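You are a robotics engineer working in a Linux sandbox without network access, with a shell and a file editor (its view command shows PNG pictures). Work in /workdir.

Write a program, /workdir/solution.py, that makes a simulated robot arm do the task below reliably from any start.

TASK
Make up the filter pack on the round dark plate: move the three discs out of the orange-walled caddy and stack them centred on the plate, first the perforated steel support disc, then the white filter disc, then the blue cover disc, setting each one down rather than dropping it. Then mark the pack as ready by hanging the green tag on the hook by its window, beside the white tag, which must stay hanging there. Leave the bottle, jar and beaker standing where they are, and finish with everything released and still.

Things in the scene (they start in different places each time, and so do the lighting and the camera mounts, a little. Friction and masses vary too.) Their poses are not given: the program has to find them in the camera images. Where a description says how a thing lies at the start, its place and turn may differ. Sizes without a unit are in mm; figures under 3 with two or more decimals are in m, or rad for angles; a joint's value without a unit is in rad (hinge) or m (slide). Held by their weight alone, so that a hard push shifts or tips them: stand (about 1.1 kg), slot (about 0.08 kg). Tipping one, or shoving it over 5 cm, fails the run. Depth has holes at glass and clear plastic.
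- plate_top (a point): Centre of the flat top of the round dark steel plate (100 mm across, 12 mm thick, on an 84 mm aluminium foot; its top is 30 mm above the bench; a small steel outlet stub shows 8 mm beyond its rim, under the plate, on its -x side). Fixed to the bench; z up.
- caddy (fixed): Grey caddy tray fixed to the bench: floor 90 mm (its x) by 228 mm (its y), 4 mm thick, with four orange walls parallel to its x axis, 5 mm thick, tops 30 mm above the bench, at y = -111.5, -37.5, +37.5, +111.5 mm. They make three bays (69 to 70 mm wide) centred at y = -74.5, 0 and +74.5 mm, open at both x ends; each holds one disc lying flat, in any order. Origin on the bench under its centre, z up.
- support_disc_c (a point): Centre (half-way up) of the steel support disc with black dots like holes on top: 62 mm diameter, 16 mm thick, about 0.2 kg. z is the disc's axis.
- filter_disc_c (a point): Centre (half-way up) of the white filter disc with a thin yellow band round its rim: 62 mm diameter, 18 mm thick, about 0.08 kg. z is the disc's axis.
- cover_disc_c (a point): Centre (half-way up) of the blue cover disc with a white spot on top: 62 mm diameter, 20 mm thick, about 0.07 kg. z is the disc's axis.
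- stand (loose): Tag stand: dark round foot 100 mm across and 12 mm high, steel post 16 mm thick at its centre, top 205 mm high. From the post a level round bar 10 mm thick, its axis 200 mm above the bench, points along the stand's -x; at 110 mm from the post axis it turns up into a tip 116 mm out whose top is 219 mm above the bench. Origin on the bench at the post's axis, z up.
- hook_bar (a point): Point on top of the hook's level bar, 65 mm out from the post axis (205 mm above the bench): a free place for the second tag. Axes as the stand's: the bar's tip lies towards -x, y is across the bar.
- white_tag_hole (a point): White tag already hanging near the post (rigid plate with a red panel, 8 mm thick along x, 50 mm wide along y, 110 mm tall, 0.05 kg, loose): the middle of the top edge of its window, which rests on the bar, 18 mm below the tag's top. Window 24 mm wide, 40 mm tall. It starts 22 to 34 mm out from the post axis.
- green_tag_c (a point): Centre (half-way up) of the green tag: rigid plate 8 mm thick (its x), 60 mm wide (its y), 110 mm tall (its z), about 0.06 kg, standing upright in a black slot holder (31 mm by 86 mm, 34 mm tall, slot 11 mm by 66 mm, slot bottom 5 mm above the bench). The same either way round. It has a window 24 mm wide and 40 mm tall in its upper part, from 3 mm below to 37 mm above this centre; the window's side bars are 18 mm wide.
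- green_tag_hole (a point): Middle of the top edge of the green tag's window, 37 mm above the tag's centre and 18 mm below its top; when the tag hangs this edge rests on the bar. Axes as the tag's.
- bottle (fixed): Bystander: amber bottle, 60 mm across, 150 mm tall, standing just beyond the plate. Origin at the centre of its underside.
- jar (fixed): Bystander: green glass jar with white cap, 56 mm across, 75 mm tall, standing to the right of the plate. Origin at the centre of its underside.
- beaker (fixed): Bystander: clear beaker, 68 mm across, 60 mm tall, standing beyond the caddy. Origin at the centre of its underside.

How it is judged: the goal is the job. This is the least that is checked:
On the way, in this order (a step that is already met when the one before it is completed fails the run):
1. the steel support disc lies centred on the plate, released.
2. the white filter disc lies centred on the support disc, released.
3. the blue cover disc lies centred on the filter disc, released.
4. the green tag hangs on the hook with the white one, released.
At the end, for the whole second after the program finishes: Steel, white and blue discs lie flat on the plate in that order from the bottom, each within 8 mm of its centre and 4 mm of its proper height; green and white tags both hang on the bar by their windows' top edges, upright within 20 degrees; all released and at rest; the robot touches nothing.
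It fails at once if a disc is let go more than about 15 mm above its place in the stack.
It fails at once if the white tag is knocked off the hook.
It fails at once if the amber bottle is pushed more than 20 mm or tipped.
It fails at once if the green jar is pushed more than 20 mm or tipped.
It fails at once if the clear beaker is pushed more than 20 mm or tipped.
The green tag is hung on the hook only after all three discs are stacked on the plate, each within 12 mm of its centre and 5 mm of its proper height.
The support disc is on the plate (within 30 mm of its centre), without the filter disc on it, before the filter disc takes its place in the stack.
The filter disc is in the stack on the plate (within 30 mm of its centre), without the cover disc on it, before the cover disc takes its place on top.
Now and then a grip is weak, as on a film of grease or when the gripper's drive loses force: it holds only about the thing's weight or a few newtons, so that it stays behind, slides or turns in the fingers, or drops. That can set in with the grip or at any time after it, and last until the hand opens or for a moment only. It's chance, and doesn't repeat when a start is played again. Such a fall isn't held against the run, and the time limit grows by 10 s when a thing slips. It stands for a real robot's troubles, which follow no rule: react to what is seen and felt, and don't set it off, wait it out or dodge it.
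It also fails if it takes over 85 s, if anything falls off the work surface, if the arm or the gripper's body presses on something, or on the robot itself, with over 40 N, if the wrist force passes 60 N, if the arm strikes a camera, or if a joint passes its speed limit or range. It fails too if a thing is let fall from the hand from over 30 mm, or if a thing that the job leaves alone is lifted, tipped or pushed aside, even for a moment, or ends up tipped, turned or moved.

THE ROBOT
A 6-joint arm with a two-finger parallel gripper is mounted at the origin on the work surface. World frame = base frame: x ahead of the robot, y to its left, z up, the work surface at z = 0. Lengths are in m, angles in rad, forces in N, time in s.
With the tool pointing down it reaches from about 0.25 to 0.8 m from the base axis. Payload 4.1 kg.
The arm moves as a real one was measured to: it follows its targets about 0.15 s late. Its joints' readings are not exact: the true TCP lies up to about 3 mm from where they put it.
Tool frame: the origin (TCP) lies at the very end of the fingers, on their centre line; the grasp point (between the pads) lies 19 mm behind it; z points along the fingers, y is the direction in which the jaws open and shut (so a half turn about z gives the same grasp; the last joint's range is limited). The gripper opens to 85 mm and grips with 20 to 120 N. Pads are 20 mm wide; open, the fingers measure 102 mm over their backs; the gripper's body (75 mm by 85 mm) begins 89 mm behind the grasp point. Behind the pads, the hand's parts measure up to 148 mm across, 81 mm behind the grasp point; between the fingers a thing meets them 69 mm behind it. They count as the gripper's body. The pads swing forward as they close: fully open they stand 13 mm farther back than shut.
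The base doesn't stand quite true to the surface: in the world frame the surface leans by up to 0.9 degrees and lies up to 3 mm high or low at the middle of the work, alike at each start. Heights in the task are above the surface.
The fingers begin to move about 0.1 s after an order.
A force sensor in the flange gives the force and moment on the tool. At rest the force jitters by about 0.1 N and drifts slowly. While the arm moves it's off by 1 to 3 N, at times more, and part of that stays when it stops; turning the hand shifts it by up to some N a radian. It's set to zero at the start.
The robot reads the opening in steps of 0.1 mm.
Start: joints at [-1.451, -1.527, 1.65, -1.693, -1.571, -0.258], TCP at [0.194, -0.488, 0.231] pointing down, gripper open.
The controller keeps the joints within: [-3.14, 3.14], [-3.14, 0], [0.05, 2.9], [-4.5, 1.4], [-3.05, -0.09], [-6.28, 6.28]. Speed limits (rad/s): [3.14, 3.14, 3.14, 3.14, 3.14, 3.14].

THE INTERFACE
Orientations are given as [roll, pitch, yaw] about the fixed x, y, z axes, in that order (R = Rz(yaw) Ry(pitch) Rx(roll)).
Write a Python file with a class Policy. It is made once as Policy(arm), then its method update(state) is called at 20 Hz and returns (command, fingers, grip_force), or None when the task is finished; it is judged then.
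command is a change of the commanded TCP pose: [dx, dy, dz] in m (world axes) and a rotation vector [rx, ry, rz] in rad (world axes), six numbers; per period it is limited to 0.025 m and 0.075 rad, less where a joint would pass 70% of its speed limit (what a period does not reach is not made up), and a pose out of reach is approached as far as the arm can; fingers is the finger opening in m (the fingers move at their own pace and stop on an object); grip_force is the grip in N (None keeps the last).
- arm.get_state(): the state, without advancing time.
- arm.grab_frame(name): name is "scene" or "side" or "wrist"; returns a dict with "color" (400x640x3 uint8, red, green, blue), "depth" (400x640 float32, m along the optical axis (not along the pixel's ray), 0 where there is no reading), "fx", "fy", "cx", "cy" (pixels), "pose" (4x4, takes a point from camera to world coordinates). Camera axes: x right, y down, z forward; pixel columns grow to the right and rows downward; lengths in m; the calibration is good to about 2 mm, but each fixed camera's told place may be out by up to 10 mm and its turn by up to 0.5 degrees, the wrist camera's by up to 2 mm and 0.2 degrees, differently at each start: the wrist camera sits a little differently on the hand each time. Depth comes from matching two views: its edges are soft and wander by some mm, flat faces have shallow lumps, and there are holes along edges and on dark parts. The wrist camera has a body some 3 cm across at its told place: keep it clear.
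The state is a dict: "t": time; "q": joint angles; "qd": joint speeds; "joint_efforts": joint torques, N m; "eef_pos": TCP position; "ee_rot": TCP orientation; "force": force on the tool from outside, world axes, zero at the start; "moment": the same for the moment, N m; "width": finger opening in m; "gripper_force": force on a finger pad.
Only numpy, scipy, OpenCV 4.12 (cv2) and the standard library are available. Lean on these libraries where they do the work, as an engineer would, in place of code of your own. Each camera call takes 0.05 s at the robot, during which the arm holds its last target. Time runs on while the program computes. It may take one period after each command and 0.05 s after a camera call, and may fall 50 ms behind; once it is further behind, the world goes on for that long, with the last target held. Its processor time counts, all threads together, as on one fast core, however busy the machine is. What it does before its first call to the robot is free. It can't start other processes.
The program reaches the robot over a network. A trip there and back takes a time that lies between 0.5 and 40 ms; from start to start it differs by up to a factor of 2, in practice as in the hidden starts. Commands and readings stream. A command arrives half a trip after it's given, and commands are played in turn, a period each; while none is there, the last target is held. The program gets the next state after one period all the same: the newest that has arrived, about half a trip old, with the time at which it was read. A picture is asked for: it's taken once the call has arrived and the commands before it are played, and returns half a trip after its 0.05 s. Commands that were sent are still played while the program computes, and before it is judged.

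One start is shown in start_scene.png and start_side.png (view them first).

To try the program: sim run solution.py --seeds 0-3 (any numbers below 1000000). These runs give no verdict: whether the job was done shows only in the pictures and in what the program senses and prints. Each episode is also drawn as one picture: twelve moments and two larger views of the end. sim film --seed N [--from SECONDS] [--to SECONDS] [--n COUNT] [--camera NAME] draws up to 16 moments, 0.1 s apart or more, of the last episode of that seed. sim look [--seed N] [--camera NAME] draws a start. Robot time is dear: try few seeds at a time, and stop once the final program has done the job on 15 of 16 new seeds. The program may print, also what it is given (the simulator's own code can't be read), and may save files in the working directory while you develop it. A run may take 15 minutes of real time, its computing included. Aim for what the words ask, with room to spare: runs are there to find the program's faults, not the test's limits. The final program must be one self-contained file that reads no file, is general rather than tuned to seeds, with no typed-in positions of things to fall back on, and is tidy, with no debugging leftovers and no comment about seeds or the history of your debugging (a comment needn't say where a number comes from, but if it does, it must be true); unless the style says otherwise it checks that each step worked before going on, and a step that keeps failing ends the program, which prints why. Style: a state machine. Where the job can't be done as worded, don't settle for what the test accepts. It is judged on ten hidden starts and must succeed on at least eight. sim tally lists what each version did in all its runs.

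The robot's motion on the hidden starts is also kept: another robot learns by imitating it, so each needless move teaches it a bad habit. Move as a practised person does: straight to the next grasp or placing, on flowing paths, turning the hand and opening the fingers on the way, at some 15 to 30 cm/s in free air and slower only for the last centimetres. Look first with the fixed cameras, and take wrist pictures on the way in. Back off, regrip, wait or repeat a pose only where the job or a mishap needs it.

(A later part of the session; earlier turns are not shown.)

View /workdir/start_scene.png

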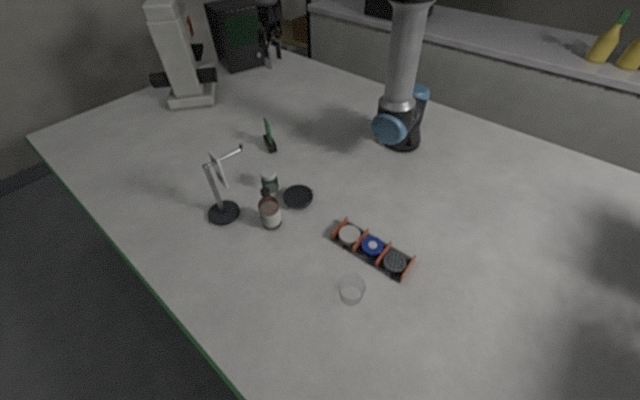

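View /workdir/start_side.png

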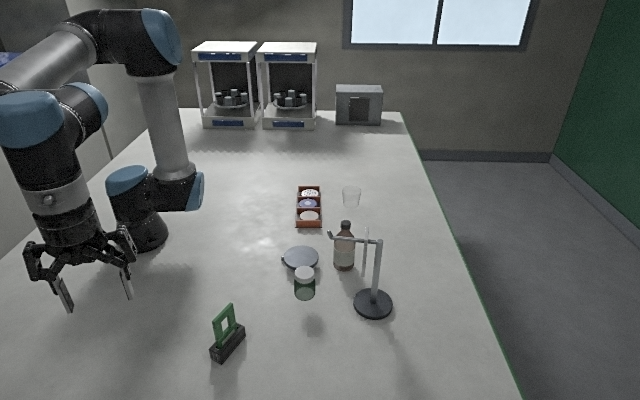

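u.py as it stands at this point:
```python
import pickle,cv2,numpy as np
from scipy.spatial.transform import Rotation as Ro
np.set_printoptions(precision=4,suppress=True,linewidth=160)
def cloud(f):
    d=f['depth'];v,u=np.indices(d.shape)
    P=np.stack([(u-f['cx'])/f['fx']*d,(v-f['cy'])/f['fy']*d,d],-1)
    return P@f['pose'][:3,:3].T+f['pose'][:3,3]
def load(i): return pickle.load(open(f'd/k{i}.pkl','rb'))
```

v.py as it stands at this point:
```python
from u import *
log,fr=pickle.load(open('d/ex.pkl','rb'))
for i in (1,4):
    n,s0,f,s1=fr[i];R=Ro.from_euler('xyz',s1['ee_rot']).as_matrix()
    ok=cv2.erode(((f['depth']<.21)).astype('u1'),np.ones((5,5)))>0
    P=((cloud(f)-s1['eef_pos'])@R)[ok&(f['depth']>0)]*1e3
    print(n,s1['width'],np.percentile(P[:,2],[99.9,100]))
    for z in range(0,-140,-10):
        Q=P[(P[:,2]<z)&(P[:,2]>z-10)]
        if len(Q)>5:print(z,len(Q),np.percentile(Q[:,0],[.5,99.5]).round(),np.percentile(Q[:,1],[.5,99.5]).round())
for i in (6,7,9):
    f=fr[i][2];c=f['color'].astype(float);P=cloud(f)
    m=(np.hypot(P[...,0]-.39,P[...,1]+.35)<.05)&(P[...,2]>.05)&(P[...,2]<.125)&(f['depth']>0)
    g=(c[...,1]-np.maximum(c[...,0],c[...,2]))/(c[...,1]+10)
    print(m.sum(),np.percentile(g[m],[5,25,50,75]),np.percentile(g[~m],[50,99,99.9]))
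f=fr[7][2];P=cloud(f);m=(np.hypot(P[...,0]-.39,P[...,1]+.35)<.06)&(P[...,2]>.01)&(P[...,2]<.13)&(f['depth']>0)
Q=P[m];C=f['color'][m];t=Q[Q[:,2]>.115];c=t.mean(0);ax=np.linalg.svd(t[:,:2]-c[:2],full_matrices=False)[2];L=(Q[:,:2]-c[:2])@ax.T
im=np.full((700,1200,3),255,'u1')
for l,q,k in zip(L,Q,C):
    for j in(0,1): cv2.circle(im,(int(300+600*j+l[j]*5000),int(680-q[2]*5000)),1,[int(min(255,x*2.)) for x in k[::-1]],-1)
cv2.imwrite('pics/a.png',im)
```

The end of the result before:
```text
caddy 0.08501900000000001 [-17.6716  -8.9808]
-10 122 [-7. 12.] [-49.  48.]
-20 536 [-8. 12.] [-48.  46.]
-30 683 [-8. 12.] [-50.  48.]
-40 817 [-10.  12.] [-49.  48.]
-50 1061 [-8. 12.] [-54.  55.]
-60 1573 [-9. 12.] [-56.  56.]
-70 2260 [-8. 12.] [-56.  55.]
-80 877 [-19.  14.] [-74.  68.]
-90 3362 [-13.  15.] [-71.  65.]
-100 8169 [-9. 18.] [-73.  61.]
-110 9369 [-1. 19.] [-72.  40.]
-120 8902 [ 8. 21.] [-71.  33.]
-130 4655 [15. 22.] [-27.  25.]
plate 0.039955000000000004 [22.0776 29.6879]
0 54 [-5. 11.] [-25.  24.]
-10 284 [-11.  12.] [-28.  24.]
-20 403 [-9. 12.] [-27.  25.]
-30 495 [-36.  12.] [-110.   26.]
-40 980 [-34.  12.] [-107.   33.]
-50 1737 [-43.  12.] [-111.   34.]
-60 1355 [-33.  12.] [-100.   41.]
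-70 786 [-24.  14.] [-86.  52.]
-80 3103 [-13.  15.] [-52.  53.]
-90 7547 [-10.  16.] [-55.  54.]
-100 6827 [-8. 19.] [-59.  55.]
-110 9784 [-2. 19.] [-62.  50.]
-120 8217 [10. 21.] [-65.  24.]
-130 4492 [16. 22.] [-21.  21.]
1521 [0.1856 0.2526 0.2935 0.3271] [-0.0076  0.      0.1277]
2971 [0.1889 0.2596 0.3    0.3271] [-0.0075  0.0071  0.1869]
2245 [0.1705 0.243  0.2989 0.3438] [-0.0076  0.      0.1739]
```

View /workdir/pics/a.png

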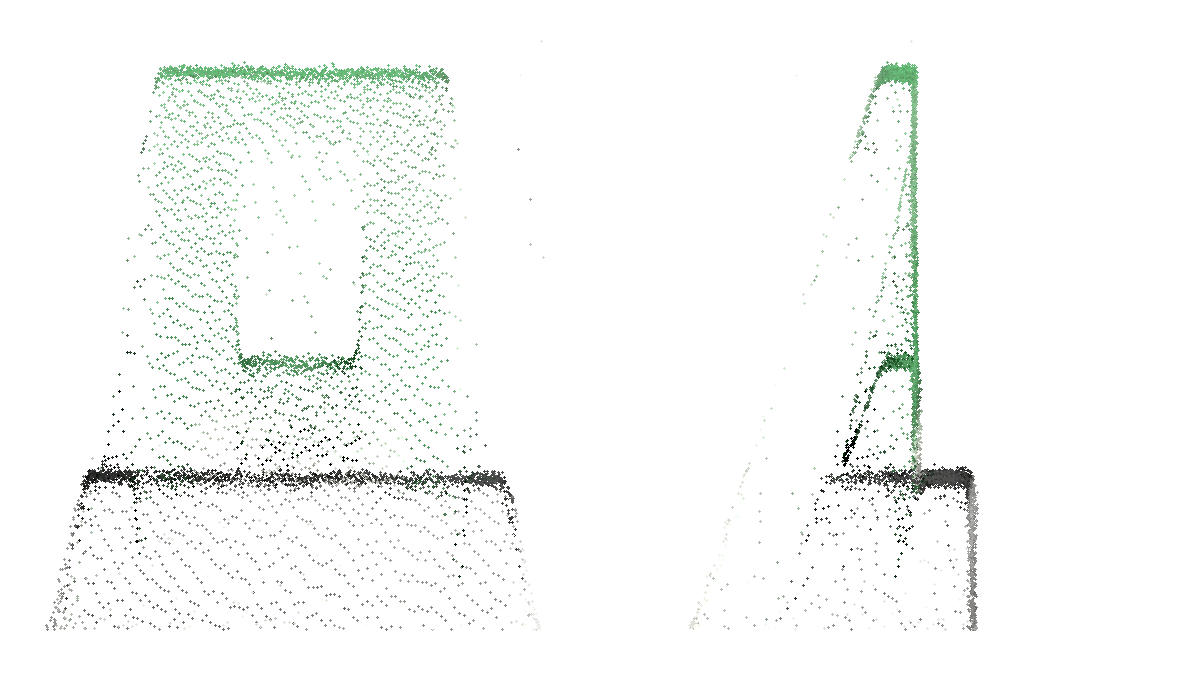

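```bash
cd /workdir; cat > solution.py <<'E'
"""Stack the filter pack on the plate, then hang the green tag on the hook.

The fixed cameras give a rough map, and a wrist picture on the way in corrects each grasp and
each placing. Policy is a state machine: a state is a generator that yields one command per
period and returns the next state. Lengths are in m, angles in rad, forces in N.

A hand pose is (x, y, z, roll, pitch, yaw), with roll = pitch = 0 for pointing straight down.
"""
from collections import Counter, namedtuple

import cv2
import numpy as np
from scipy.spatial.distance import cdist
from scipy.spatial.transform import Rotation

cv2.setNumThreads(1)

# The things
DISC_NAMES = ("support disc", "filter disc", "cover disc")
DISC_THICKNESS = (0.016, 0.018, 0.020)
DISC_RADIUS = 0.031
PLATE_RADIUS, PLATE_HEIGHT = 0.050, 0.030
CADDY_LENGTH, CADDY_FLOOR, WALL_HEIGHT = 0.228, 0.004, 0.030
CADDY_WALLS = (-0.1115, -0.0375, 0.0375, 0.1115)
CADDY_BAYS = (-0.0745, 0.0, 0.0745)
BAR_HEIGHT, BAR_RADIUS = 0.200, 0.005
HOOK_LENGTH = 0.121                 # from the post's axis to the outside of the tip
TAG_HALF = np.array([0.004, 0.030, 0.055])
TAG_HOLE = 0.037                    # the window's top edge above the tag's centre
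TAG_STANDING = 0.060                # the tag's centre above the bench, in its slot

# The job
HANG_DEPTH = 0.052                  # the tag hangs this far in from the end of the hook
THREAD_HEIGHT = 0.023               # the window's top edge above the bar while passing the tip
SEAT_TOLERANCE = 0.005
MAX_MISHAPS = 5                     # for each thing

# The hand and its motion
DT = 0.05
TRAVEL_SPEED, CLIMB_SPEED, TURN_SPEED = 0.27, 0.18, 1.1
OPEN, SHUT = 0.082, 0.046
DISC_GRIP, TAG_GRIP = 30.0, 40.0
HELD_WIDTH = (0.052, 0.068)
BUMP_FORCE, LANDING_FORCE, TOUCH_FORCE = 20.0, 7.0, 2.5
INNER_RADIUS, OUTER_RADIUS = 0.32, 0.85
UP = np.array([0.0, 0.0, 1.0])

Face = namedtuple("Face", "centre normal score")    # a round, flat top
Tag = namedtuple("Tag", "centre axes")              # columns of axes: thickness, width, height
Hook = namedtuple("Hook", "end along")              # its free end, level with the bar's top


class Mishap(Exception):
    """A step went wrong; the thing has to be found and picked up again."""


class Failure(Exception):
    """The job cannot go on."""


# ---------------------------------------------------------------------------------- geometry

def unit(vector):
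    return vector / np.linalg.norm(vector)


def heading(angle):
    return np.array([np.cos(angle), np.sin(angle), 0.0])


def bearing(vector):
    return np.arctan2(vector[1], vector[0])


def level_distance(points, centre):
    return np.hypot(points[..., 0] - centre[0], points[..., 1] - centre[1])


def hand_axes(pose):
    """The tool frame's axes for a pose, or for each of an array of poses."""
    return Rotation.from_euler("xyz", pose[..., 3:] + (np.pi, 0, 0)).as_matrix()


def hand_pose(position, axes):
    """The pose for a tool frame, its yaw within one turn that the last joint can follow."""
    roll, pitch, yaw = Rotation.from_matrix(axes * (1, -1, -1)).as_euler("xyz")
    return np.r_[position, roll, pitch, (yaw + 1.15 * np.pi) % (2 * np.pi) - 1.15 * np.pi]


def axes_from(z, x):
    """A frame with the given z axis and its x axis as near to x as can be."""
    y = unit(np.cross(z, x))
    return np.column_stack([np.cross(y, z), y, z])


def fit_plane(points, towards):
    """A point of the best plane, and its normal on the side of `towards`."""
    centre = points.mean(axis=0, dtype=float)
    normal = np.linalg.eigh(np.cov(points.T))[1][:, 0]
    return centre, normal if normal @ towards > 0 else -normal


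def fit_rectangle(points):
    """Centre, bearing of the long side, length and width of the box round 2D points."""
    centre, (a, b), degrees = cv2.minAreaRect(np.ascontiguousarray(points, np.float32))
    return np.array(centre), np.radians(degrees + (0 if a > b else 90)), max(a, b), min(a, b)


# -------------------------------------------------------------------------------- perception

class View:
    """One camera frame as world points, with their heights above the bench seen in it."""

    def __init__(self, frame):
        self.pose = frame["pose"]
        self.eye = self.pose[:3, 3]
        self.colour = frame["color"]
        self.focal = frame["fx"]
        lens = np.array([[frame["fx"], 0, frame["cx"]], [0, frame["fy"], frame["cy"]], [0, 0, 1]])
        self.projection = lens @ self.pose[:3, :3].T
        depth = np.where(frame["depth"] > 0, frame["depth"], cv2.medianBlur(frame["depth"], 5))
        depth[depth <= 0] = np.nan
        self.depth = depth
        v, u = np.indices(depth.shape, dtype=np.float32, sparse=True)
        self.points = cv2.transform(cv2.merge([u * depth, v * depth, depth]),
                                    np.c_[np.linalg.inv(self.projection), self.eye])
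        self.bench = a, b, c = self._fit_bench()
        self.up = unit(np.array([-a, -b, 1]))
        self.height = cv2.transform(self.points, np.array([[-a, -b, 1, -c]]))

    def _fit_bench(self):
        points = self.points[::8, ::8].astype(float)
        points = points[in_reach(points) & (abs(points[..., 2]) < 0.025)]
        if len(points) < 50:
            raise Failure("the bench is not in the picture")
        basis = np.c_[points[:, :2], np.ones(len(points))]
        plane = np.array([0, 0, np.median(points[:, 2])])
        for tolerance in (0.010, 0.005, 0.003, 0.002):
            near = abs(points[:, 2] - basis @ plane) < tolerance
            plane = np.linalg.lstsq(basis[near], points[near, 2], rcond=None)[0]
        return plane

    def above_bench(self, place, height):
        return np.array([place[0], place[1], self.bench @ (place[0], place[1], 1) + height])

    def patch(self, image, centre, normal, half, step):
        """The image resampled on a square in a plane, and the map from its cells to the world."""
        cells = int(half / step)
        sides = axes_from(normal, heading(0))[:, :2] * step
        to_world = np.c_[sides, centre - cells * sides.sum(axis=1)]
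        warp = self.projection @ (to_world - np.outer(self.eye, UP))
        patch = cv2.warpPerspective(image, warp, (2 * cells + 1,) * 2, borderValue=(np.nan,) * 3,
                                    flags=cv2.INTER_NEAREST | cv2.WARP_INVERSE_MAP)
        return patch, to_world

    def between(self, low, high):
        """The points within reach that lie between two heights."""
        points = self.points[(self.height > low) & (self.height < high)]
        return points[in_reach(points)]

    def green(self):
        red, green, blue = cv2.split(cv2.blur(self.colour, (3, 3)))
        return cv2.subtract(green, cv2.max(red, blue)) > green // 10 + 2


def in_reach(points):
    radius = level_distance(points, (0, 0))
    return (points[..., 0] > 0.15) & (radius > 0.25) & (radius < OUTER_RADIUS)


def best_circle(evidence, radius, rim):
    """Cell and score (1 at best) of the circle with evidence for it inside, against it round it."""
    cells = int(radius + rim)
    distance = np.hypot(*np.mgrid[-cells:cells + 1, -cells:cells + 1])
    inside, ring = distance < radius, (distance >= radius) & (distance < radius + rim)
    kernel = (inside / inside.sum() - ring / ring.sum()).astype(np.float32) / 2
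    scores = cv2.filter2D(evidence, -1, kernel, borderType=cv2.BORDER_CONSTANT)
    _, score, _, cell = cv2.minMaxLoc(scores)
    return np.r_[cell, 1], score


def spot_round(view, place, reach, height, radius):
    """Roughly, the level round top of known height and size near a place."""
    step, tolerance = 0.003, 0.006
    heights, to_world = view.patch(view.height, view.above_bench(place, height), view.up,
                                   reach + radius, step)
    evidence = np.float32(abs(heights - height) < tolerance) - (heights < height - tolerance)
    cell, score = best_circle(evidence, radius / step, 4)
    return Face(to_world @ cell, view.up, score)


def fit_round(view, centre, normal, radius, reach):
    """Exactly, the round top near a guess. What is hidden counts neither for nor against it."""
    for step, tolerance, half in ((0.0015, 0.004, reach + 0.006), (0.0006, 0.0025, 0.009)):
        points, to_world = view.patch(view.points, centre, normal, radius + half, step)
        rise = cv2.transform(points, np.r_[normal, -normal @ centre][None])
        on_top = abs(rise) < tolerance
        cell, score = best_circle(np.float32(on_top) - (rise < -tolerance), radius / step,
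                                  0.005 / step)
        centre = to_world @ cell
        top = points[::2, ::2][on_top[::2, ::2]]
        top = top[np.linalg.norm(top - centre, axis=1) < radius - 0.003]
        if len(top) < 30:
            return Face(centre, normal, 0.0)
        middle, normal = fit_plane(top, view.eye - centre)
        centre = centre + normal * (normal @ (middle - centre))
    return Face(centre, normal, score)


def fit_disc_at(view, points):
    """The disc whose top the given points lie on, or None."""
    if len(points) < 30:
        return None
    centre, normal = fit_plane(points, view.eye - points[0])
    if normal[2] < 0.5:
        return None
    face = fit_round(view, centre, normal, DISC_RADIUS, 0.02)
    return face if face.score > 0.5 else None


def disc_in_hand(view, hand):
    """The top of the disc between the fingers, or None."""
    points = view.points[::4, ::4].reshape(-1, 3)
    local = (points - hand[:3]) @ hand_axes(hand)
    inside = (level_distance(local, (0, 0)) < 0.018) & (abs(local[:, 2] + 0.02) < 0.025)
    return fit_disc_at(view, points[inside])


def all_discs(view):
    """The tops of all disc-sized things in a wrist picture, level or leaning."""
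    points = cv2.GaussianBlur(view.points[::2, ::2], (3, 3), 0)
    normals = np.cross(cv2.Sobel(points, -1, 1, 0), cv2.Sobel(points, -1, 0, 1))
    steep = abs(normals[..., 2]) < 0.5 * np.linalg.norm(normals, axis=2)
    height = view.height[::2, ::2]
    tops = cv2.medianBlur(np.uint8(~steep & (height > 0.009) & (height < 0.11)), 3)
    room = cv2.distanceTransform(tops, cv2.DIST_L2, 5) * 2 * view.depth[::2, ::2] / view.focal
    points, room = view.points[::2, ::2][room > 0.003], room[room > 0.003]
    faces = []
    while len(room) and room.max() > 0.010:
        distance = np.linalg.norm(points - points[room.argmax()], axis=1)
        faces.append(fit_disc_at(view, points[distance < 0.8 * room.max()]))
        room[distance < max(DISC_RADIUS, room.max())] = 0
    return [face for face in faces if face]


def fit_tag(view, place, reach, upright=UP):
    """The green tag near a place in a wrist picture, however it lies, or None."""
    points = view.points[cv2.erode(np.uint8(view.green()), np.ones((3, 3))) > 0]
    points = points[np.linalg.norm(points - place, axis=1) < reach].astype(float)
    if len(points) < 200:
        return None
    points = points[np.linalg.norm(points - np.median(points, axis=0), axis=1) < 0.11]

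    # Thinned out evenly, the broad face outweighs an edge that is seen more squarely.
    even = points[np.unique(np.floor(points / 0.003) @ (1, 1e3, 1e6), return_index=True)[1]]
    if len(even) < 120:
        return None
    a, b, c = even[np.random.default_rng(0).permutation(len(even))[:120]].reshape(3, -1, 3)
    normals = np.cross(b - a, c - a)
    normals /= np.linalg.norm(normals, axis=1, keepdims=True) + 1e-12
    votes = abs(even @ normals.T - (a * normals).sum(axis=1)) < 0.0012
    middle, normal = fit_plane(even[votes[:, votes.sum(axis=0).argmax()]], view.eye - even[0])
    face = even[abs((even - middle) @ normal) < 0.0015] - middle

    # Turned to its true axes, the face is narrowest.
    sides = axes_from(normal, np.eye(3)[abs(normal).argmin()])[:, :2]
    angles = np.radians(np.arange(180))
    directions = sides @ (np.cos(angles), np.sin(angles))
    widths = np.ptp(np.percentile(face @ directions, (1, 99), axis=0), axis=0)
    up = np.cross(normal, directions[:, widths.argmin()])
    if abs(widths.min() - 2 * TAG_HALF[1]) > 0.008:
        return None
    if abs(up @ upright) > 0.6:
        up *= np.sign(up @ upright)
    else:
        # Lying down: the window leaves the middle strip emptier towards the top.
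        low, high = np.percentile(face @ up, (0.5, 99.5))
        strip = face[abs(face @ np.cross(up, normal)) < 0.008]
        if high - low < 0.095 or not len(strip):
            return None
        up *= np.sign((low + high) / 2 - np.mean(strip @ up))

    axes = np.column_stack([normal, np.cross(up, normal), up])
    local = (points - middle) @ axes
    local = local[abs(local[:, 0] + TAG_HALF[0]) < TAG_HALF[0] + 0.0015]
    top = np.percentile(local[:, 2], 99)
    top = np.median(local[local[:, 2] > top - 0.002, 2])
    across = np.percentile(local[local[:, 2] > top - 0.06, 1], (1, 99)).mean()
    return Tag(middle + axes @ (-TAG_HALF[0], across, top - TAG_HALF[2]), axes)


def fit_hook(view, guess):
    """The hook near a guess in a wrist picture, or None."""
    at_height = (view.height > BAR_HEIGHT - 0.004) & (view.height < BAR_HEIGHT + 0.022)
    points = view.points[at_height & ~view.green()].astype(float)
    along, across, _ = ((points - guess.end) @ axes_from(UP, guess.along)).T
    points = points[(along > -0.02) & (along < 0.07) & (abs(across) < 0.022)]
    if len(points) < 150:
        return None
    # On average the bar's axis lies a quarter of pi radii behind its visible surface.
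    rays = points - view.eye
    core = points + rays * (np.pi / 4 * BAR_RADIUS / np.linalg.norm(rays, axis=1, keepdims=True))
    dx, dy, x, y = cv2.fitLine(np.float32(core[:, :2] * 1e3), cv2.DIST_HUBER, 6, 0.01, 0.001)[:, 0]
    middle, along = np.array([x, y, 0]) / 1e3, np.array([dx, dy, 0])
    along *= np.sign(along @ guess.along)
    stations = (points - middle) @ along
    first = np.percentile(stations, 1) - 0.001
    level = stations > first + 0.022
    if level.sum() < 80 or along @ guess.along < 0.96:
        return None
    return Hook(middle + first * along + (np.median(core[level, 2]) + BAR_RADIUS) * UP, along)


def spot_stand(view):
    """The post's foot on the bench and the direction from the hook's end to the post."""
    high = view.between(BAR_HEIGHT - 0.012, BAR_HEIGHT + 0.015)
    if len(high) < 15:
        raise Failure("the tag stand is not to be seen")
    foot = spot_round(view, np.median(high, axis=0), 0.10, 0.012, 0.050)
    distance = level_distance(high, foot.centre)
    bar = high[(distance > 0.06) & (distance < 0.13)]
    if not len(bar):
        return view.above_bench(foot.centre, 0), None
    return view.above_bench(foot.centre, 0), heading(bearing(foot.centre - np.median(bar, axis=0)))


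def spot_caddy(view, plate):
    """The caddy's centre on the bench and the direction of its row of bays."""
    step = 0.002
    heights, to_world = view.patch(view.height, view.above_bench(plate, 0.024), view.up, 0.65, step)
    raised = np.uint8((heights > 0.013) & (heights < 0.04))
    cv2.circle(raised, (len(raised) // 2,) * 2, int((PLATE_RADIUS + 0.015) / step), 0, -1)
    raised = cv2.morphologyEx(raised, cv2.MORPH_CLOSE, np.ones((5, 5)))
    outlines = cv2.findContours(raised, cv2.RETR_EXTERNAL, cv2.CHAIN_APPROX_SIMPLE)[0]
    for outline in sorted(outlines, key=cv2.contourArea, reverse=True):
        cell, angle, length, width = fit_rectangle(outline[:, 0])
        centre = view.above_bench(to_world @ np.r_[cell, 1], 0)
        if in_reach(centre) and abs(length * step - CADDY_LENGTH) < 0.03 and width * step < 0.11:
            return centre, heading(angle)
    raise Failure("the caddy is not to be seen")


def spot_discs(view, caddy, row):
    """The tops of the discs in the caddy, in stacking order."""
    places = [spot_round(view, caddy + bay * row, 0.012, 0.021, DISC_RADIUS).centre
              for bay in CADDY_BAYS]
    tops = [view.patch(view.colour, place, view.up, 0.017, 0.002)[0].reshape(-1, 3).astype(float)
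            for place in places]
    cover = int(np.argmax([top[:, 2].mean() / top.mean() for top in tops]))
    mottle = [top.mean(axis=1).std() / top.mean() for top in tops]
    white, support = sorted({0, 1, 2} - {cover}, key=mottle.__getitem__)
    return [Face(view.above_bench(places[bay], CADDY_FLOOR + thickness), view.up, 0.0)
            for bay, thickness in zip((support, white, cover), DISC_THICKNESS)]


def spot_beaker(view, caddy, other_glass):
    """The beaker's place on the bench, from the hole it leaves in the depth picture."""
    step = 0.003
    holes, to_world = view.patch(np.float32(np.isnan(view.depth)), view.above_bench(caddy, 0.03),
                                 view.up, 0.22, step)
    rows, columns = np.indices(holes.shape)
    cells = np.dstack([columns, rows, np.ones_like(rows)]) @ to_world.T
    for place in other_glass:
        holes[level_distance(cells, place) < 0.075] = 0
    return view.above_bench(to_world @ best_circle(np.nan_to_num(holes), 0.04 / step, 4)[0], 0)


def spot_tag(views, offsets):
    """The tag standing in its holder, from the fixed views shifted onto one another."""
    green = np.vstack([view.points[view.green() & (view.height > 0.04) & (view.height < 0.12)]
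                       + offset for view, offset in zip(views, offsets)])
    green = green[in_reach(green)]
    if len(green) < 10:
        raise Failure("the green tag is not to be seen")
    place = green[(cdist(green[:, :2], green[:, :2]) < 0.035).sum(axis=1).argmax()]
    points = np.vstack([view.between(0.02, 0.12) + offset for view, offset in zip(views, offsets)])
    for _ in range(3):
        near = points[level_distance(points, place) < 0.055, :2]
        footprint = np.unique(np.round(near / 0.004), axis=0) * 0.004
        place = footprint.mean(axis=0)
    normal = np.linalg.eigh(np.cov(footprint.T))[1][:, 0]
    return Tag(views[0].above_bench(place, TAG_STANDING), axes_from(UP, np.r_[normal, 0]))


def spot_newcomer(view, before):
    """Where something low now lies on what was bare bench, or None."""
    new = np.uint8((before.height < 0.005) & (view.height - before.height > 0.005)
                   & (view.height < 0.07) & in_reach(view.points))
    new = cv2.morphologyEx(cv2.medianBlur(new, 3), cv2.MORPH_OPEN, np.ones((4, 4)))
    count, labels, stats, _ = cv2.connectedComponentsWithStats(new)
    areas = stats[1:, cv2.CC_STAT_AREA]
    if count < 2 or areas.max() < 60:
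        return None
    return np.nanmedian(view.points[labels == 1 + areas.argmax()], axis=0).astype(float)


class Bench:
    """Where everything is believed to be."""

    def __init__(self, scene, side):
        self.post, along = spot_stand(scene)
        side_post, side_along = spot_stand(side)
        along = along if side_along is None else side_along
        if along is None:
            raise Failure("the hook is not to be seen")
        self.hook = Hook(self.post - HOOK_LENGTH * along + (BAR_HEIGHT + BAR_RADIUS) * UP, along)
        plate = spot_round(scene, self.post, 0.5, PLATE_HEIGHT, PLATE_RADIUS)
        if plate.score < 0.55:
            raise Failure("the plate is not to be seen")
        self.plate = plate.centre
        self.jar = spot_round(scene, self.plate, 0.16, 0.075, 0.028).centre
        self.bottle = spot_round(scene, self.plate + (0.11, 0, 0), 0.07, 0.150, 0.014).centre
        self.caddy, self.row = spot_caddy(scene, self.plate)
        self.discs = spot_discs(scene, self.caddy, self.row)
        self.beaker = spot_beaker(scene, self.caddy, (self.jar, self.bottle))
        self.tag = spot_tag((scene, side), (np.zeros(3), self.post - side_post))
        self.holder = Tag(self.tag.centre - TAG_STANDING * UP, self.tag.axes)

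    def shift(self, offset):
        """Take the fixed camera's error, as the wrist camera found it, out of the whole map."""
        for place in (self.post, self.hook.end, self.plate, self.jar, self.bottle, self.caddy,
                      self.beaker, self.tag.centre, self.holder.centre,
                      *(disc.centre for disc in self.discs)):
            place += offset

    def seat(self, index):
        """Where the top of a disc belongs."""
        return self.plate + sum(DISC_THICKNESS[:index + 1]) * UP

    def seated(self, index):
        disc, seat = self.discs[index], self.seat(index)
        return (level_distance(disc.centre, seat) < SEAT_TOLERANCE
                and abs(disc.centre[2] - seat[2]) < 0.003 and disc.normal[2] > 0.997)

    def tag_hangs(self):
        hole = self.tag.centre + TAG_HOLE * self.tag.axes[:, 2]
        along, across, above = (hole - self.hook.end) @ axes_from(UP, self.hook.along)
        return (0.012 < along < HOOK_LENGTH and abs(across) < 0.012 and abs(above) < 0.006
                and self.tag.axes[2, 2] > 0.94)

    def obstacles(self, without=None):
        """Upright cylinders (x, y, top, radius) round all but a disc (0 to 2) or the tag (3)."""
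        across = np.cross(self.row, UP)
        parts = [(self.plate, PLATE_RADIUS), (self.jar, 0.028), (self.beaker + 0.06 * UP, 0.034),
                 (self.bottle, 0.016), (self.bottle - 0.03 * UP, 0.030),
                 (self.post + 0.012 * UP, 0.050),
                 (self.post - 0.028 * self.hook.along + 0.223 * UP, 0.027)]
        parts += [(self.hook.end + s * self.hook.along + 0.014 * UP, 0.008)
                  for s in np.linspace(0.008, HOOK_LENGTH, 8)]
        parts += [(self.caddy + wall * self.row + s * across + WALL_HEIGHT * UP, 0.003)
                  for wall in CADDY_WALLS for s in np.linspace(-0.036, 0.036, 8)]
        parts += [(self.holder.centre + s * self.holder.axes[:, 1] + 0.034 * UP, 0.018)
                  for s in (-0.03, -0.01, 0.01, 0.03)]
        parts += [(disc.centre, DISC_RADIUS) for i, disc in enumerate(self.discs) if i != without]
        if without != len(self.discs):
            parts += [(ball[:3] + ball[3] * UP, 0.01) for ball in tag_balls(self.tag)]
        return np.array([(*top, radius) for top, radius in parts])


# ---------------------------------------------------------------------------------- planning

def fingertip_setback(width):
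    """How far the fingertips stand behind the TCP at an opening."""
    return 0.013 * (width / 0.085) ** 2.2


def hand_balls(width, camera):
    """The hand as balls (x, y, z, radius) in the tool frame."""
    tip = -fingertip_setback(width)
    balls = [(0, 0, -0.15, 0.045), (0, 0, -0.22, 0.05), (0, 0, -0.3, 0.06), (*camera, 0.025)]
    for side in (-1, 1):
        balls += [(x, side * (width / 2 + 0.0045), tip - back, 0.0045)
                  for x in (-0.006, 0.006) for back in (0.0045, 0.025)]
        balls += [(0, side * (width / 2 + 0.003), tip - 0.05, 0.013),
                  (0, side * (width / 4 + 0.033), -0.1, 0.02)]
    return np.array(balls)


def disc_balls(top, thickness):
    """A disc as a ring of balls."""
    radius, axes = thickness / 2, axes_from(top.normal, heading(0))
    return np.array([(*(top.centre + axes @ ((DISC_RADIUS - radius) * heading(angle) - radius * UP)),
                      radius) for angle in np.arange(8) * np.pi / 4])


def tag_balls(tag):
    return np.array([(*(tag.centre + tag.axes @ (0, y, z)), 0.005)
                     for y in (-0.025, 0, 0.025) for z in (-0.05, 0, 0.05)])


def clearances(pose, balls, obstacles):
    """Each ball's distance from the nearest obstacle with the hand at a pose."""
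    centres = pose[:3] + balls[:, :3] @ hand_axes(pose).T
    beside = cdist(centres[:, :2], obstacles[:, :2]) - obstacles[:, 3]
    above = centres[:, 2:] - obstacles[:, 2]
    gaps = np.where((beside > 0) & (above > 0), np.hypot(beside, above), np.maximum(beside, above))
    return gaps.min(axis=1) - balls[:, 3]


def roomiest(poses, present, balls, obstacles):
    """Of poses that do the same job, the one with room for the hand and the least turning."""
    wanted = np.where(balls[:, 3] > 0.01, 0.028, 0.020)

    def cost(pose):
        room = clearances(pose, balls, obstacles)
        return (max(0, (wanted - room).max()) + 10 * max(0, 0.002 - room.min())
                + 0.004 * abs(pose[5] - present[5]))

    return min(poses, key=cost)


def disc_grasp(disc, thickness, yaw):
    """The pose that takes a disc by its rim, the fingertips just clear of what it lies on."""
    normal = UP if disc.normal[2] > 0.997 else disc.normal
    depth = thickness - 0.0035 + fingertip_setback(2 * DISC_RADIUS)
    return hand_pose(disc.centre - depth * normal, axes_from(-normal, heading(yaw)))


def tag_grasp(tag, hook):
    """The pose that takes the tag by its side edges.

    A standing tag is taken from above. A lying one is taken at a slant, so that the hand leans
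    as much for hanging it, away from the post, as it does for picking it up.
    """
    normal, across, up = tag.axes.T
    setback = fingertip_setback(2 * TAG_HALF[1])
    if up[2] > 0.9:
        down = -UP if up[2] > 0.99 else -up
        axes = axes_from(down, normal * np.sign(normal @ hook.along))
        return hand_pose(tag.centre + 0.022 * up + setback * down, axes)
    down = -unit(up + unit(UP - across * (across @ UP)))
    tips = tag.centre + 0.005 * up + normal * np.sign(normal[2]) * 0.0055
    return hand_pose(tips + setback * down, axes_from(down, up))


def stroke(duration, ramp=8):
    """Shares of a move for each period: a steady speed, eased in and out over `ramp` periods."""
    shares = np.convolve(np.ones(int(duration / DT) + 1), np.hanning(ramp + 2)[1:-1])
    return shares / shares.sum()


def overlay(plan, steps, start=0):
    """The sum of two runs of steps, the second beginning `start` periods in."""
    total = np.zeros((max(len(plan), start + len(steps)), *steps.shape[1:]))
    total[:len(plan)] += plan
    total[start:start + len(steps)] += steps
    return total


def level_path(start, goal):
    """The level part of a move, period by period, bowed away from the robot's base if need be."""
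    change = (goal - start) * (1, 1, 0, 1, 1, 1)
    progress = np.cumsum(stroke(max(np.linalg.norm(change[:2]) / TRAVEL_SPEED,
                                    np.linalg.norm(change[3:]) / TURN_SPEED)))
    path = start + np.outer(progress, change)
    nearest = path[level_distance(path, (0, 0)).argmin(), :2]
    bow = max(0.0, INNER_RADIUS - np.linalg.norm(nearest))
    path[:, :2] += np.outer(np.sin(np.pi * progress), bow * unit(nearest))
    return path


def least_heights(path, start, goal, rise, drop, balls, obstacles):
    """The lowest TCP height that is safe at each point of a level path."""
    gone, left = (level_distance(path, end) + 0.04 * np.linalg.norm(path[:, 3:] - end[3:], axis=1)
                  for end in (start, goal))
    free = np.minimum(gone, left)
    offsets = np.einsum("nij,bj->nbi", hand_axes(path), balls[:, :3])
    places = (path[:, None, :2] + offsets[..., :2]).reshape(-1, 2)
    gaps = (cdist(places, obstacles[:, :2]) - obstacles[:, 3]).reshape(len(path), len(balls), -1)
    margins = np.minimum(0.03, 0.002 + 0.3 * free)[:, None] + balls[:, 3]
    tops = np.where(gaps < margins[..., None], obstacles[:, 2], -np.inf).max(axis=2)
    least = (tops + balls[:, 3] - offsets[..., 2]).max(axis=1) + np.minimum(0.02, 0.01 + 0.2 * free)
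    least = np.maximum(least, np.where(gone < 0.02, start[2] + rise, -np.inf))
    least = np.maximum(least, np.where(left < 0.02, goal[2] + drop, -np.inf))
    return np.where(free > 0.001, least, -np.inf)


def plan_move(start, goal, rise, drop, balls, obstacles):
    """Steps that lift, cross and descend, overlapping as much as the obstacles allow.

    The first `rise` and the last `drop` of the move are vertical.
    """
    path = level_path(start, goal)
    least = least_heights(path, start, goal, rise, drop, balls, obstacles) - 1e-6
    top = max(least.max(), start[2], goal[2])
    lift = (top - start[2]) * stroke((top - start[2]) / CLIMB_SPEED, 6)
    descent = (goal[2] - top) * stroke((top - goal[2]) / CLIMB_SPEED)

    def clears(climb, delay):
        heights = start[2] + np.cumsum(overlay(np.zeros(delay + len(path)), climb))
        return np.all(heights[delay:delay + len(path)] >= least - 1e-6)

    delay = next(n for n in range(len(lift) + 1) if clears(lift, n))
    arrival = delay + len(path)
    climbs = (overlay(lift, descent, n) for n in range(max(0, arrival - len(descent)), arrival + 1))
    climb = next(climb for climb in climbs if clears(climb, delay))
    return overlay(np.outer(climb, np.eye(6)[2]), np.diff(np.vstack([start, path]), axis=0), delay)


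# ----------------------------------------------------------------------------- state machine

class Policy:
    """survey -> (reach_disc -> grip -> carry_disc -> release_disc) for each disc
    -> reach_tag -> grip -> carry_tag -> hang_tag -> release_tag.

    After a mishap: recover -> find_disc or find_tag -> the reach again.
    """

    def __init__(self, arm):
        self.arm = arm
        self.sensed = None          # the robot's newest state
        self.pose = None            # the commanded hand pose
        self.plan = np.zeros((0, 6))    # steps of that pose still to be sent
        self.fingers, self.grip_force = OPEN, DISC_GRIP
        self.mount = None           # the wrist camera's pose in the tool frame
        self.first_views = {}
        self.bench = None
        self.map_corrected = False
        self.thing = 0              # 0 to 2: the discs, 3: the tag
        self.held = None            # the Face or Tag in the hand, in the tool frame
        self.mishaps = Counter()
        self.machine = self.run()

    def update(self, state):
        self.sensed = state
        step = next(self.machine, None)
        if step is None:
            return None
        before, self.pose = self.pose, self.pose + step
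        turn = Rotation.from_matrix(hand_axes(self.pose) @ hand_axes(before).T).as_rotvec()
        return np.r_[step[:3], turn], self.fingers, self.grip_force

    def run(self):
        state = self.survey
        while state:
            name = (*DISC_NAMES, "green tag")[self.thing]
            try:
                state = yield from state()
            except Mishap as mishap:
                print(f"{self.sensed['t']:.1f} s, {name}: {mishap}")
                self.mishaps[self.thing] += 1
                state = self.recover
            except Failure as failure:
                print(f"Giving up in {state.__name__}, at the {name}: {failure}")
                return
        print("The pack is stacked and the green tag hangs on the hook.")

    # States

    def survey(self):
        self.pose = self.measured_pose()
        tool = np.eye(4)
        tool[:3] = np.c_[hand_axes(self.pose), self.pose[:3]]
        self.mount = np.linalg.inv(tool) @ self.arm.grab_frame("wrist")["pose"]
        self.first_views = {name: View(self.arm.grab_frame(name)) for name in ("scene", "side")}
        self.bench = Bench(**self.first_views)
        yield from self.pause(DT)
        return self.reach_disc

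    def reach_disc(self):
        disc, thickness = self.bench.discs[self.thing], DISC_THICKNESS[self.thing]
        yaws = bearing(self.bench.row) + np.radians(np.arange(0, 360, 15))
        goal = self.choose([disc_grasp(disc, thickness, yaw) for yaw in yaws])
        self.move_to(goal, rise=0.0, drop=0.025)
        sight = 0.06 if self.map_corrected else 0.16
        yield from self.follow(until=lambda: self.distance_to(goal) < sight)

        view, _ = self.look()
        guess = disc.centre
        if not self.map_corrected:
            guess = view.above_bench(guess, CADDY_FLOOR + thickness)
        seen = fit_round(view, guess, disc.normal, DISC_RADIUS, 0.025)
        if seen.score < 0.5:
            raise Mishap("it is not where it was expected")
        if not self.map_corrected:
            self.bench.shift(seen.centre - disc.centre)
            self.map_corrected = True
        self.bench.discs[self.thing] = seen
        yield from self.steer_to(disc_grasp(seen, thickness, goal[5]), drop=0.025)
        yield from self.follow()
        return self.grip

    def grip(self):
        self.fingers, self.grip_force = SHUT, TAG_GRIP if self.at_tag() else DISC_GRIP
        for _ in range(16):
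            width = self.sensed["width"]
            yield from self.pause(DT)
            if (self.sensed["gripper_force"] > self.grip_force / 2 and self.fingers_full()
                    and abs(self.sensed["width"] - width) < 0.004):
                break
        else:
            raise Mishap("the fingers got no firm hold")
        to_tool = hand_axes(self.pose).T
        if self.at_tag():
            tag = self.bench.tag
            self.held = Tag(to_tool @ (tag.centre - self.pose[:3]), to_tool @ tag.axes)
            return self.carry_tag
        self.held = Face(to_tool @ (self.bench.discs[self.thing].centre - self.pose[:3]), -UP, 0.0)
        return self.carry_disc

    def carry_disc(self):
        yaws = self.pose[5] + np.radians(np.arange(-180, 180, 15))
        goal = self.choose([self.placing(yaw) for yaw in yaws])
        self.move_to(goal, rise=0.012, drop=0.02)
        yield from self.follow(until=lambda: self.distance_to(goal) < 0.075)

        for _ in range(3):
            self.look_at_stack()
            goal = self.placing(goal[5])
            yield from self.steer_to(goal, drop=0.02)
            if (yield from self.set_down(goal)):
                return self.release_disc
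        raise Failure("it does not come down on the stack")

    def release_disc(self):
        yield from self.let_go()
        view, _ = self.look()
        seen = fit_round(view, self.bench.seat(self.thing), view.up, DISC_RADIUS, 0.02)
        self.bench.discs[self.thing] = seen
        if seen.score < 0.5 or not self.bench.seated(self.thing):
            raise Mishap("it does not lie centred on the stack")
        return self.next_thing()

    def reach_tag(self):
        goal = tag_grasp(self.bench.tag, self.bench.hook)
        self.move_to(goal, rise=0.0, drop=0.06)
        yield from self.follow(until=lambda: len(self.plan) <= 12)

        seen = fit_tag(self.look()[0], self.bench.tag.centre, 0.09)
        if not seen:
            raise Mishap("it is not where it was expected")
        self.bench.tag = seen
        yield from self.steer_to(tag_grasp(seen, self.bench.hook), drop=0.04)
        yield from self.follow()
        return self.grip

    def carry_tag(self):
        """Bring the tag in front of the hook, far enough out not to have to climb over it."""
        balls, obstacles = self.balls(), self.bench.obstacles(self.thing)
        for standoff in (0.035, 0.05, 0.065, 0.08):
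            goal = self.hanging(-standoff, THREAD_HEIGHT)
            least = least_heights(level_path(self.pose, goal)[::2], self.pose, goal, 0, 0,
                                  balls, obstacles)
            if least.max() <= goal[2]:
                break
        self.move_to(goal, rise=0.04, drop=-0.02)
        yield from self.follow(until=lambda: len(self.plan) <= 2)
        return self.hang_tag

    def hang_tag(self):
        for _ in range(3):
            if self.look_at_hook():
                break
            self.blend_to(self.hanging(-0.035, THREAD_HEIGHT), 0.1)
            yield from self.follow()
        else:
            raise Failure("the hook and the tag cannot both be made out")

        # Line up, pass the window over the tip, and sink onto the bar as the pass ends.
        along = self.bench.hook.along
        ahead = (self.pose + self.plan.sum(axis=0) - self.hanging(0, THREAD_HEIGHT))[:3] @ along
        self.blend_to(self.hanging(min(ahead, -0.025), THREAD_HEIGHT), 0.1, ramp=5)
        self.blend_to(self.hanging(HANG_DEPTH, THREAD_HEIGHT), 0.13, overlap=5)
        self.blend_to(self.hanging(HANG_DEPTH, 0.0003), 0.08, overlap=7)
        yield from self.follow()
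        yield from self.pause(DT)
        return self.release_tag

    def release_tag(self):
        yield from self.let_go()
        self.blend_to(self.pose - np.r_[0.06 * hand_axes(self.pose)[:, 2], 0, 0, 0], CLIMB_SPEED)
        yield from self.follow()
        return self.check_tag

    def check_tag(self):
        """See that the tag hangs, and watch it for as long as it swings."""
        place = self.bench.hook.end + HANG_DEPTH * self.bench.hook.along - TAG_HOLE * UP
        leans = []
        for _ in range(30):
            seen = fit_tag(self.look()[0], place, 0.1)
            if seen:
                self.bench.tag = seen
            if not seen or not self.bench.tag_hangs():
                raise Mishap("it is not seen hanging on the hook")
            leans.append(seen.axes[:, 0])
            if len(leans) >= 3 and np.ptp(leans[-3:], axis=0).max() < 0.012:
                break
            yield from self.pause(DT)
        return None

    def recover(self):
        """Stop, and free the hand for another try."""
        yield from self.brake()
        if self.mishaps[self.thing] > MAX_MISHAPS:
            raise Failure("too many tries went wrong")
        if self.held and self.fingers_full():
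            return self.back_away
        self.held, self.fingers = None, OPEN
        yield from self.pause(0.3)
        return self.find_tag if self.at_tag() else self.find_disc

    def back_away(self):
        """Draw the held thing back from what it bumped into."""
        if self.at_tag() and self.distance_to(self.hanging(0.02, THREAD_HEIGHT)) < 0.06:
            clear = self.hanging(-0.035, THREAD_HEIGHT)
            self.blend_to(np.r_[self.pose[:2], clear[2], self.pose[3:]], 0.08)
            self.blend_to(clear, 0.1, overlap=2)
            yield from self.follow()
            return self.hang_tag
        self.blend_to(self.pose + np.r_[0.02 * UP, 0, 0, 0], 0.1)
        yield from self.follow()
        return self.carry_tag if self.at_tag() else self.carry_disc

    def find_disc(self):
        known = [disc.centre for i, disc in enumerate(self.bench.discs) if i != self.thing]

        def stray_disc(view):
            strays = [face for face in all_discs(view)
                      if cdist([face.centre], known).min() > 0.013
                      and level_distance(face.centre, self.bench.jar) > 0.03]
            return max(strays, key=lambda face: face.score, default=None)

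        self.bench.discs[self.thing] = yield from self.search(stray_disc)
        self.map_corrected = True
        return self.next_thing() if self.bench.seated(self.thing) else self.reach_disc

    def find_tag(self):
        self.bench.tag = yield from self.search(lambda view: fit_tag(view, self.pose[:3], 0.4))
        return self.check_tag if self.bench.tag_hangs() else self.reach_tag

    def next_thing(self):
        self.thing += 1
        return self.reach_tag if self.at_tag() else self.reach_disc

    def at_tag(self):
        return self.thing == len(DISC_NAMES)

    # Poses for the held thing

    def placing(self, yaw):
        """The pose that presses the held disc lightly on its seat, level even if it has turned."""
        pitch = np.arctan2(self.held.normal[0], -self.held.normal[2])
        axes = hand_axes(np.r_[0, 0, 0, 0, -pitch if abs(pitch) > 0.04 else 0, yaw])
        return hand_pose(self.bench.seat(self.thing) - 0.0004 * UP - axes @ self.held.centre, axes)

    def hanging(self, depth, height):
        """The pose that holds the tag upright, its hole `depth` along the hook, `height` over it."""
        hook, up = self.bench.hook, self.held.axes[:, 2]
        axes = hand_axes(np.r_[0, 0, 0, 0, -np.arctan2(up[0], -up[2]), bearing(hook.along)])
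        hole = self.held.centre + TAG_HOLE * up
        return hand_pose(hook.end + depth * hook.along + height * UP - axes @ hole, axes)

    # Sensing

    def measured_pose(self):
        axes = Rotation.from_euler("xyz", self.sensed["ee_rot"]).as_matrix()
        return hand_pose(self.sensed["eef_pos"], axes)

    def distance_to(self, pose):
        return np.linalg.norm(self.sensed["eef_pos"] - pose[:3])

    def fingers_full(self):
        return HELD_WIDTH[0] < self.sensed["width"] < HELD_WIDTH[1]

    def look(self):
        """A wrist picture and the hand's pose at the moment it was taken."""
        view = View(self.arm.grab_frame("wrist"))
        tool = view.pose @ np.linalg.inv(self.mount)
        return view, hand_pose(tool[:3, 3], tool[:3, :3])

    def look_at_stack(self):
        """Measure the plate and the held disc in one picture, so that camera errors cancel."""
        view, hand = self.look()
        plate = fit_round(view, view.above_bench(self.bench.plate, PLATE_HEIGHT), view.up,
                          PLATE_RADIUS, 0.015)
        if plate.score > 0.3:
            self.bench.plate = plate.centre
        disc = disc_in_hand(view, hand)
        if disc:
            to_tool = hand_axes(hand).T
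            self.held = Face(to_tool @ (disc.centre - hand[:3]), to_tool @ disc.normal, disc.score)

    def look_at_hook(self):
        """Measure the hook and the held tag in one picture; whether both were made out."""
        view, hand = self.look()
        axes = hand_axes(hand)
        hook = fit_hook(view, self.bench.hook)
        tag = fit_tag(view, hand[:3], 0.12, axes @ self.held.axes[:, 2])
        if hook:
            self.bench.hook = hook
        if tag:
            self.held = Tag(axes.T @ (tag.centre - hand[:3]), axes.T @ tag.axes)
        return bool(hook and tag)

    def search(self, detect):
        """Look for a lost thing: from here, from higher up, then where a fixed camera sees it."""
        lost_at = self.pose[:3]
        found = detect(self.look()[0])
        for camera in (None, "scene", "side"):
            if found:
                break
            place = lost_at if camera is None else spot_newcomer(
                View(self.arm.grab_frame(camera)), self.first_views[camera])
            if place is None:
                continue
            goal = np.r_[place[:2], 0.26 if self.at_tag() else 0.18, 0, 0, self.pose[5]]
            if clearances(goal, self.balls(), self.bench.obstacles()).min() < 0.02:
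                goal[2] = 0.27
            self.move_to(goal, rise=0.0, drop=0.0)
            yield from self.follow()
            found = detect(self.look()[0])
        if not found:
            raise Failure("it is nowhere to be seen lying so that it can be picked up")
        return found

    # Moving

    def balls(self):
        """The hand and what it holds."""
        if not self.held:
            return hand_balls(OPEN, self.mount[:3, 3])
        load = (tag_balls(self.held) if self.at_tag()
                else disc_balls(self.held, DISC_THICKNESS[self.thing]))
        return np.vstack([hand_balls(2 * DISC_RADIUS, self.mount[:3, 3]), load])

    def choose(self, poses):
        return roomiest(poses, self.pose, hand_balls(OPEN, self.mount[:3, 3]),
                        self.bench.obstacles(self.thing))

    def move_to(self, goal, rise, drop):
        obstacles = self.bench.obstacles(self.thing if self.held else None)
        self.plan = plan_move(self.pose, goal, rise, drop, self.balls(), obstacles)

    def blend_to(self, goal, speed, ramp=8, overlap=None):
        """Add a straight stroke that makes the plan end at a goal.

        It begins `overlap` periods before the plan's present end, or else at once.
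        """
        change = goal - self.pose - self.plan.sum(axis=0)
        duration = max(np.linalg.norm(change[:3]) / speed, np.linalg.norm(change[3:]) / 0.8)
        start = 0 if overlap is None else max(0, len(self.plan) - overlap)
        self.plan = overlay(self.plan, np.outer(stroke(duration, ramp), change), start)

    def steer_to(self, goal, drop):
        """Bend the present move towards a corrected goal; plan anew if that is far off."""
        change = goal - self.pose - self.plan.sum(axis=0)
        if np.linalg.norm(change[:3]) < 0.025 and np.linalg.norm(change[3:]) < 0.3:
            self.blend_to(goal, 0.12, ramp=5)
        else:
            yield from self.brake()
            self.move_to(goal, 0.0, drop)

    def follow(self, until=lambda: False):
        """Send the planned steps, feeling for a bump or the loss of what is held."""
        least_force = np.inf
        while len(self.plan) and not until():
            if self.held and not self.fingers_full():
                raise Mishap("it slipped out of the fingers")
            force = np.linalg.norm(self.sensed["force"])
            least_force = min(least_force, force)
            if force > max(BUMP_FORCE, least_force + 5):
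                yield from self.stop_dead()
                raise Mishap("the hand bumped into something")
            step, self.plan = self.plan[0], self.plan[1:]
            yield step

    def set_down(self, goal):
        """Finish the descent by touch; whether the disc came down at the expected height."""
        forces = [self.sensed["force"][2]]

        def push():
            forces.append(self.sensed["force"][2])
            return forces[-1] - np.median(forces)

        yield from self.follow(until=lambda: push() > LANDING_FORCE)
        if not len(self.plan):
            self.plan = np.outer([0] * 3 + [-0.0005] * 10, np.eye(6)[2])
            yield from self.follow(until=lambda: push() > (
                TOUCH_FORCE if self.distance_to(goal) < 0.002 else LANDING_FORCE))
        landed = self.sensed["eef_pos"][2] - goal[2] < 0.003
        yield from self.stop_dead()
        return landed

    def brake(self):
        """Fade the present move out."""
        fade = np.array([0.75, 0.5, 0.25])[:len(self.plan)]
        steps, self.plan = self.plan[:len(fade)] * fade[:, None], self.plan[:0]
        yield from steps

    def stop_dead(self):
        """Drop the plan and take the target back to where the lagging arm is now."""
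        self.plan = self.plan[:0]
        back = np.r_[self.sensed["eef_pos"] - self.pose[:3], 0, 0, 0]
        periods = int(np.linalg.norm(back) / 0.02) + 1
        for _ in range(periods):
            yield back / periods

    def let_go(self):
        self.held, self.fingers = None, OPEN
        for _ in range(20):
            yield from self.pause(DT)
            if self.sensed["width"] > 2 * DISC_RADIUS + 0.003:
                return
        raise Failure("the fingers do not open")

    @staticmethod
    def pause(duration):
        for _ in range(round(duration / DT)):
            yield np.zeros(6)
E
cat > t1.py <<'E'
from u import *
import solution as S, time,glob,sys
def draw(b,V):
    im=V.colour[...,::-1].copy();im=cv2.resize(im,None,fx=2,fy=2)
    def px(p): q=V.projection@(p-V.eye);return tuple(int(x) for x in q[:2]/q[2]*2+1)
    for o in b.obstacles(): cv2.circle(im,px(o[:3]),2,(0,255,255),-1)
    for i,d in enumerate(b.discs): cv2.putText(im,'SFC'[i],px(d.centre+[.07,0,0]),0,.7,(0,0,255),2)
    return im[180:700,380:1060]
if __name__=='__main__':
  ims=[]
  for i in range(8):
    st,fr=load(i);t=time.process_time();V=S.View(fr['scene'][0]);b=S.Bench(V,S.View(fr['side'][0]))
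    print(i,round(time.process_time()-t,3),b.hook.end,np.degrees([S.bearing(b.hook.along),S.bearing(b.tag.axes[:,0]),S.bearing(b.row)]).round(),b.tag.centre,b.beaker-b.caddy)
    ims.append(draw(b,V))
    if i==5:B=b
  cv2.imwrite('pics/a.png',np.vstack([np.hstack((ims+ims)[j:j+3]) for j in(0,3,6)]))
  log,fr=pickle.load(open('d/ex.pkl','rb'))
  for n,_,f,_ in fr:
    t=time.process_time();V=S.View(f);print(n)
    if n[:3] in('cad','pla','sta'): print('  plate',*S.fit_round(V,V.above_bench(B.plate,.03),V.up,.05,.015))
    if n[:3] in('cad','low'): print('  disc',*S.fit_round(V,V.above_bench(B.discs[0].centre,.02),V.up,.031,.025))
    if n[:3] in('tag','hoo'): g=S.fit_tag(V,B.tag.centre,.09);print('  tag',g and (g.centre,g.axes[:,0],g.axes[:,2]))
    if n[:3]=='hoo': print('  ',S.fit_hook(V,B.hook))
    print('  t',round(time.process_time()-t,3))
    for d in S.all_discs(V):print('     all',*d)
E
OMP_NUM_THREADS=1 python3 t1.py
```

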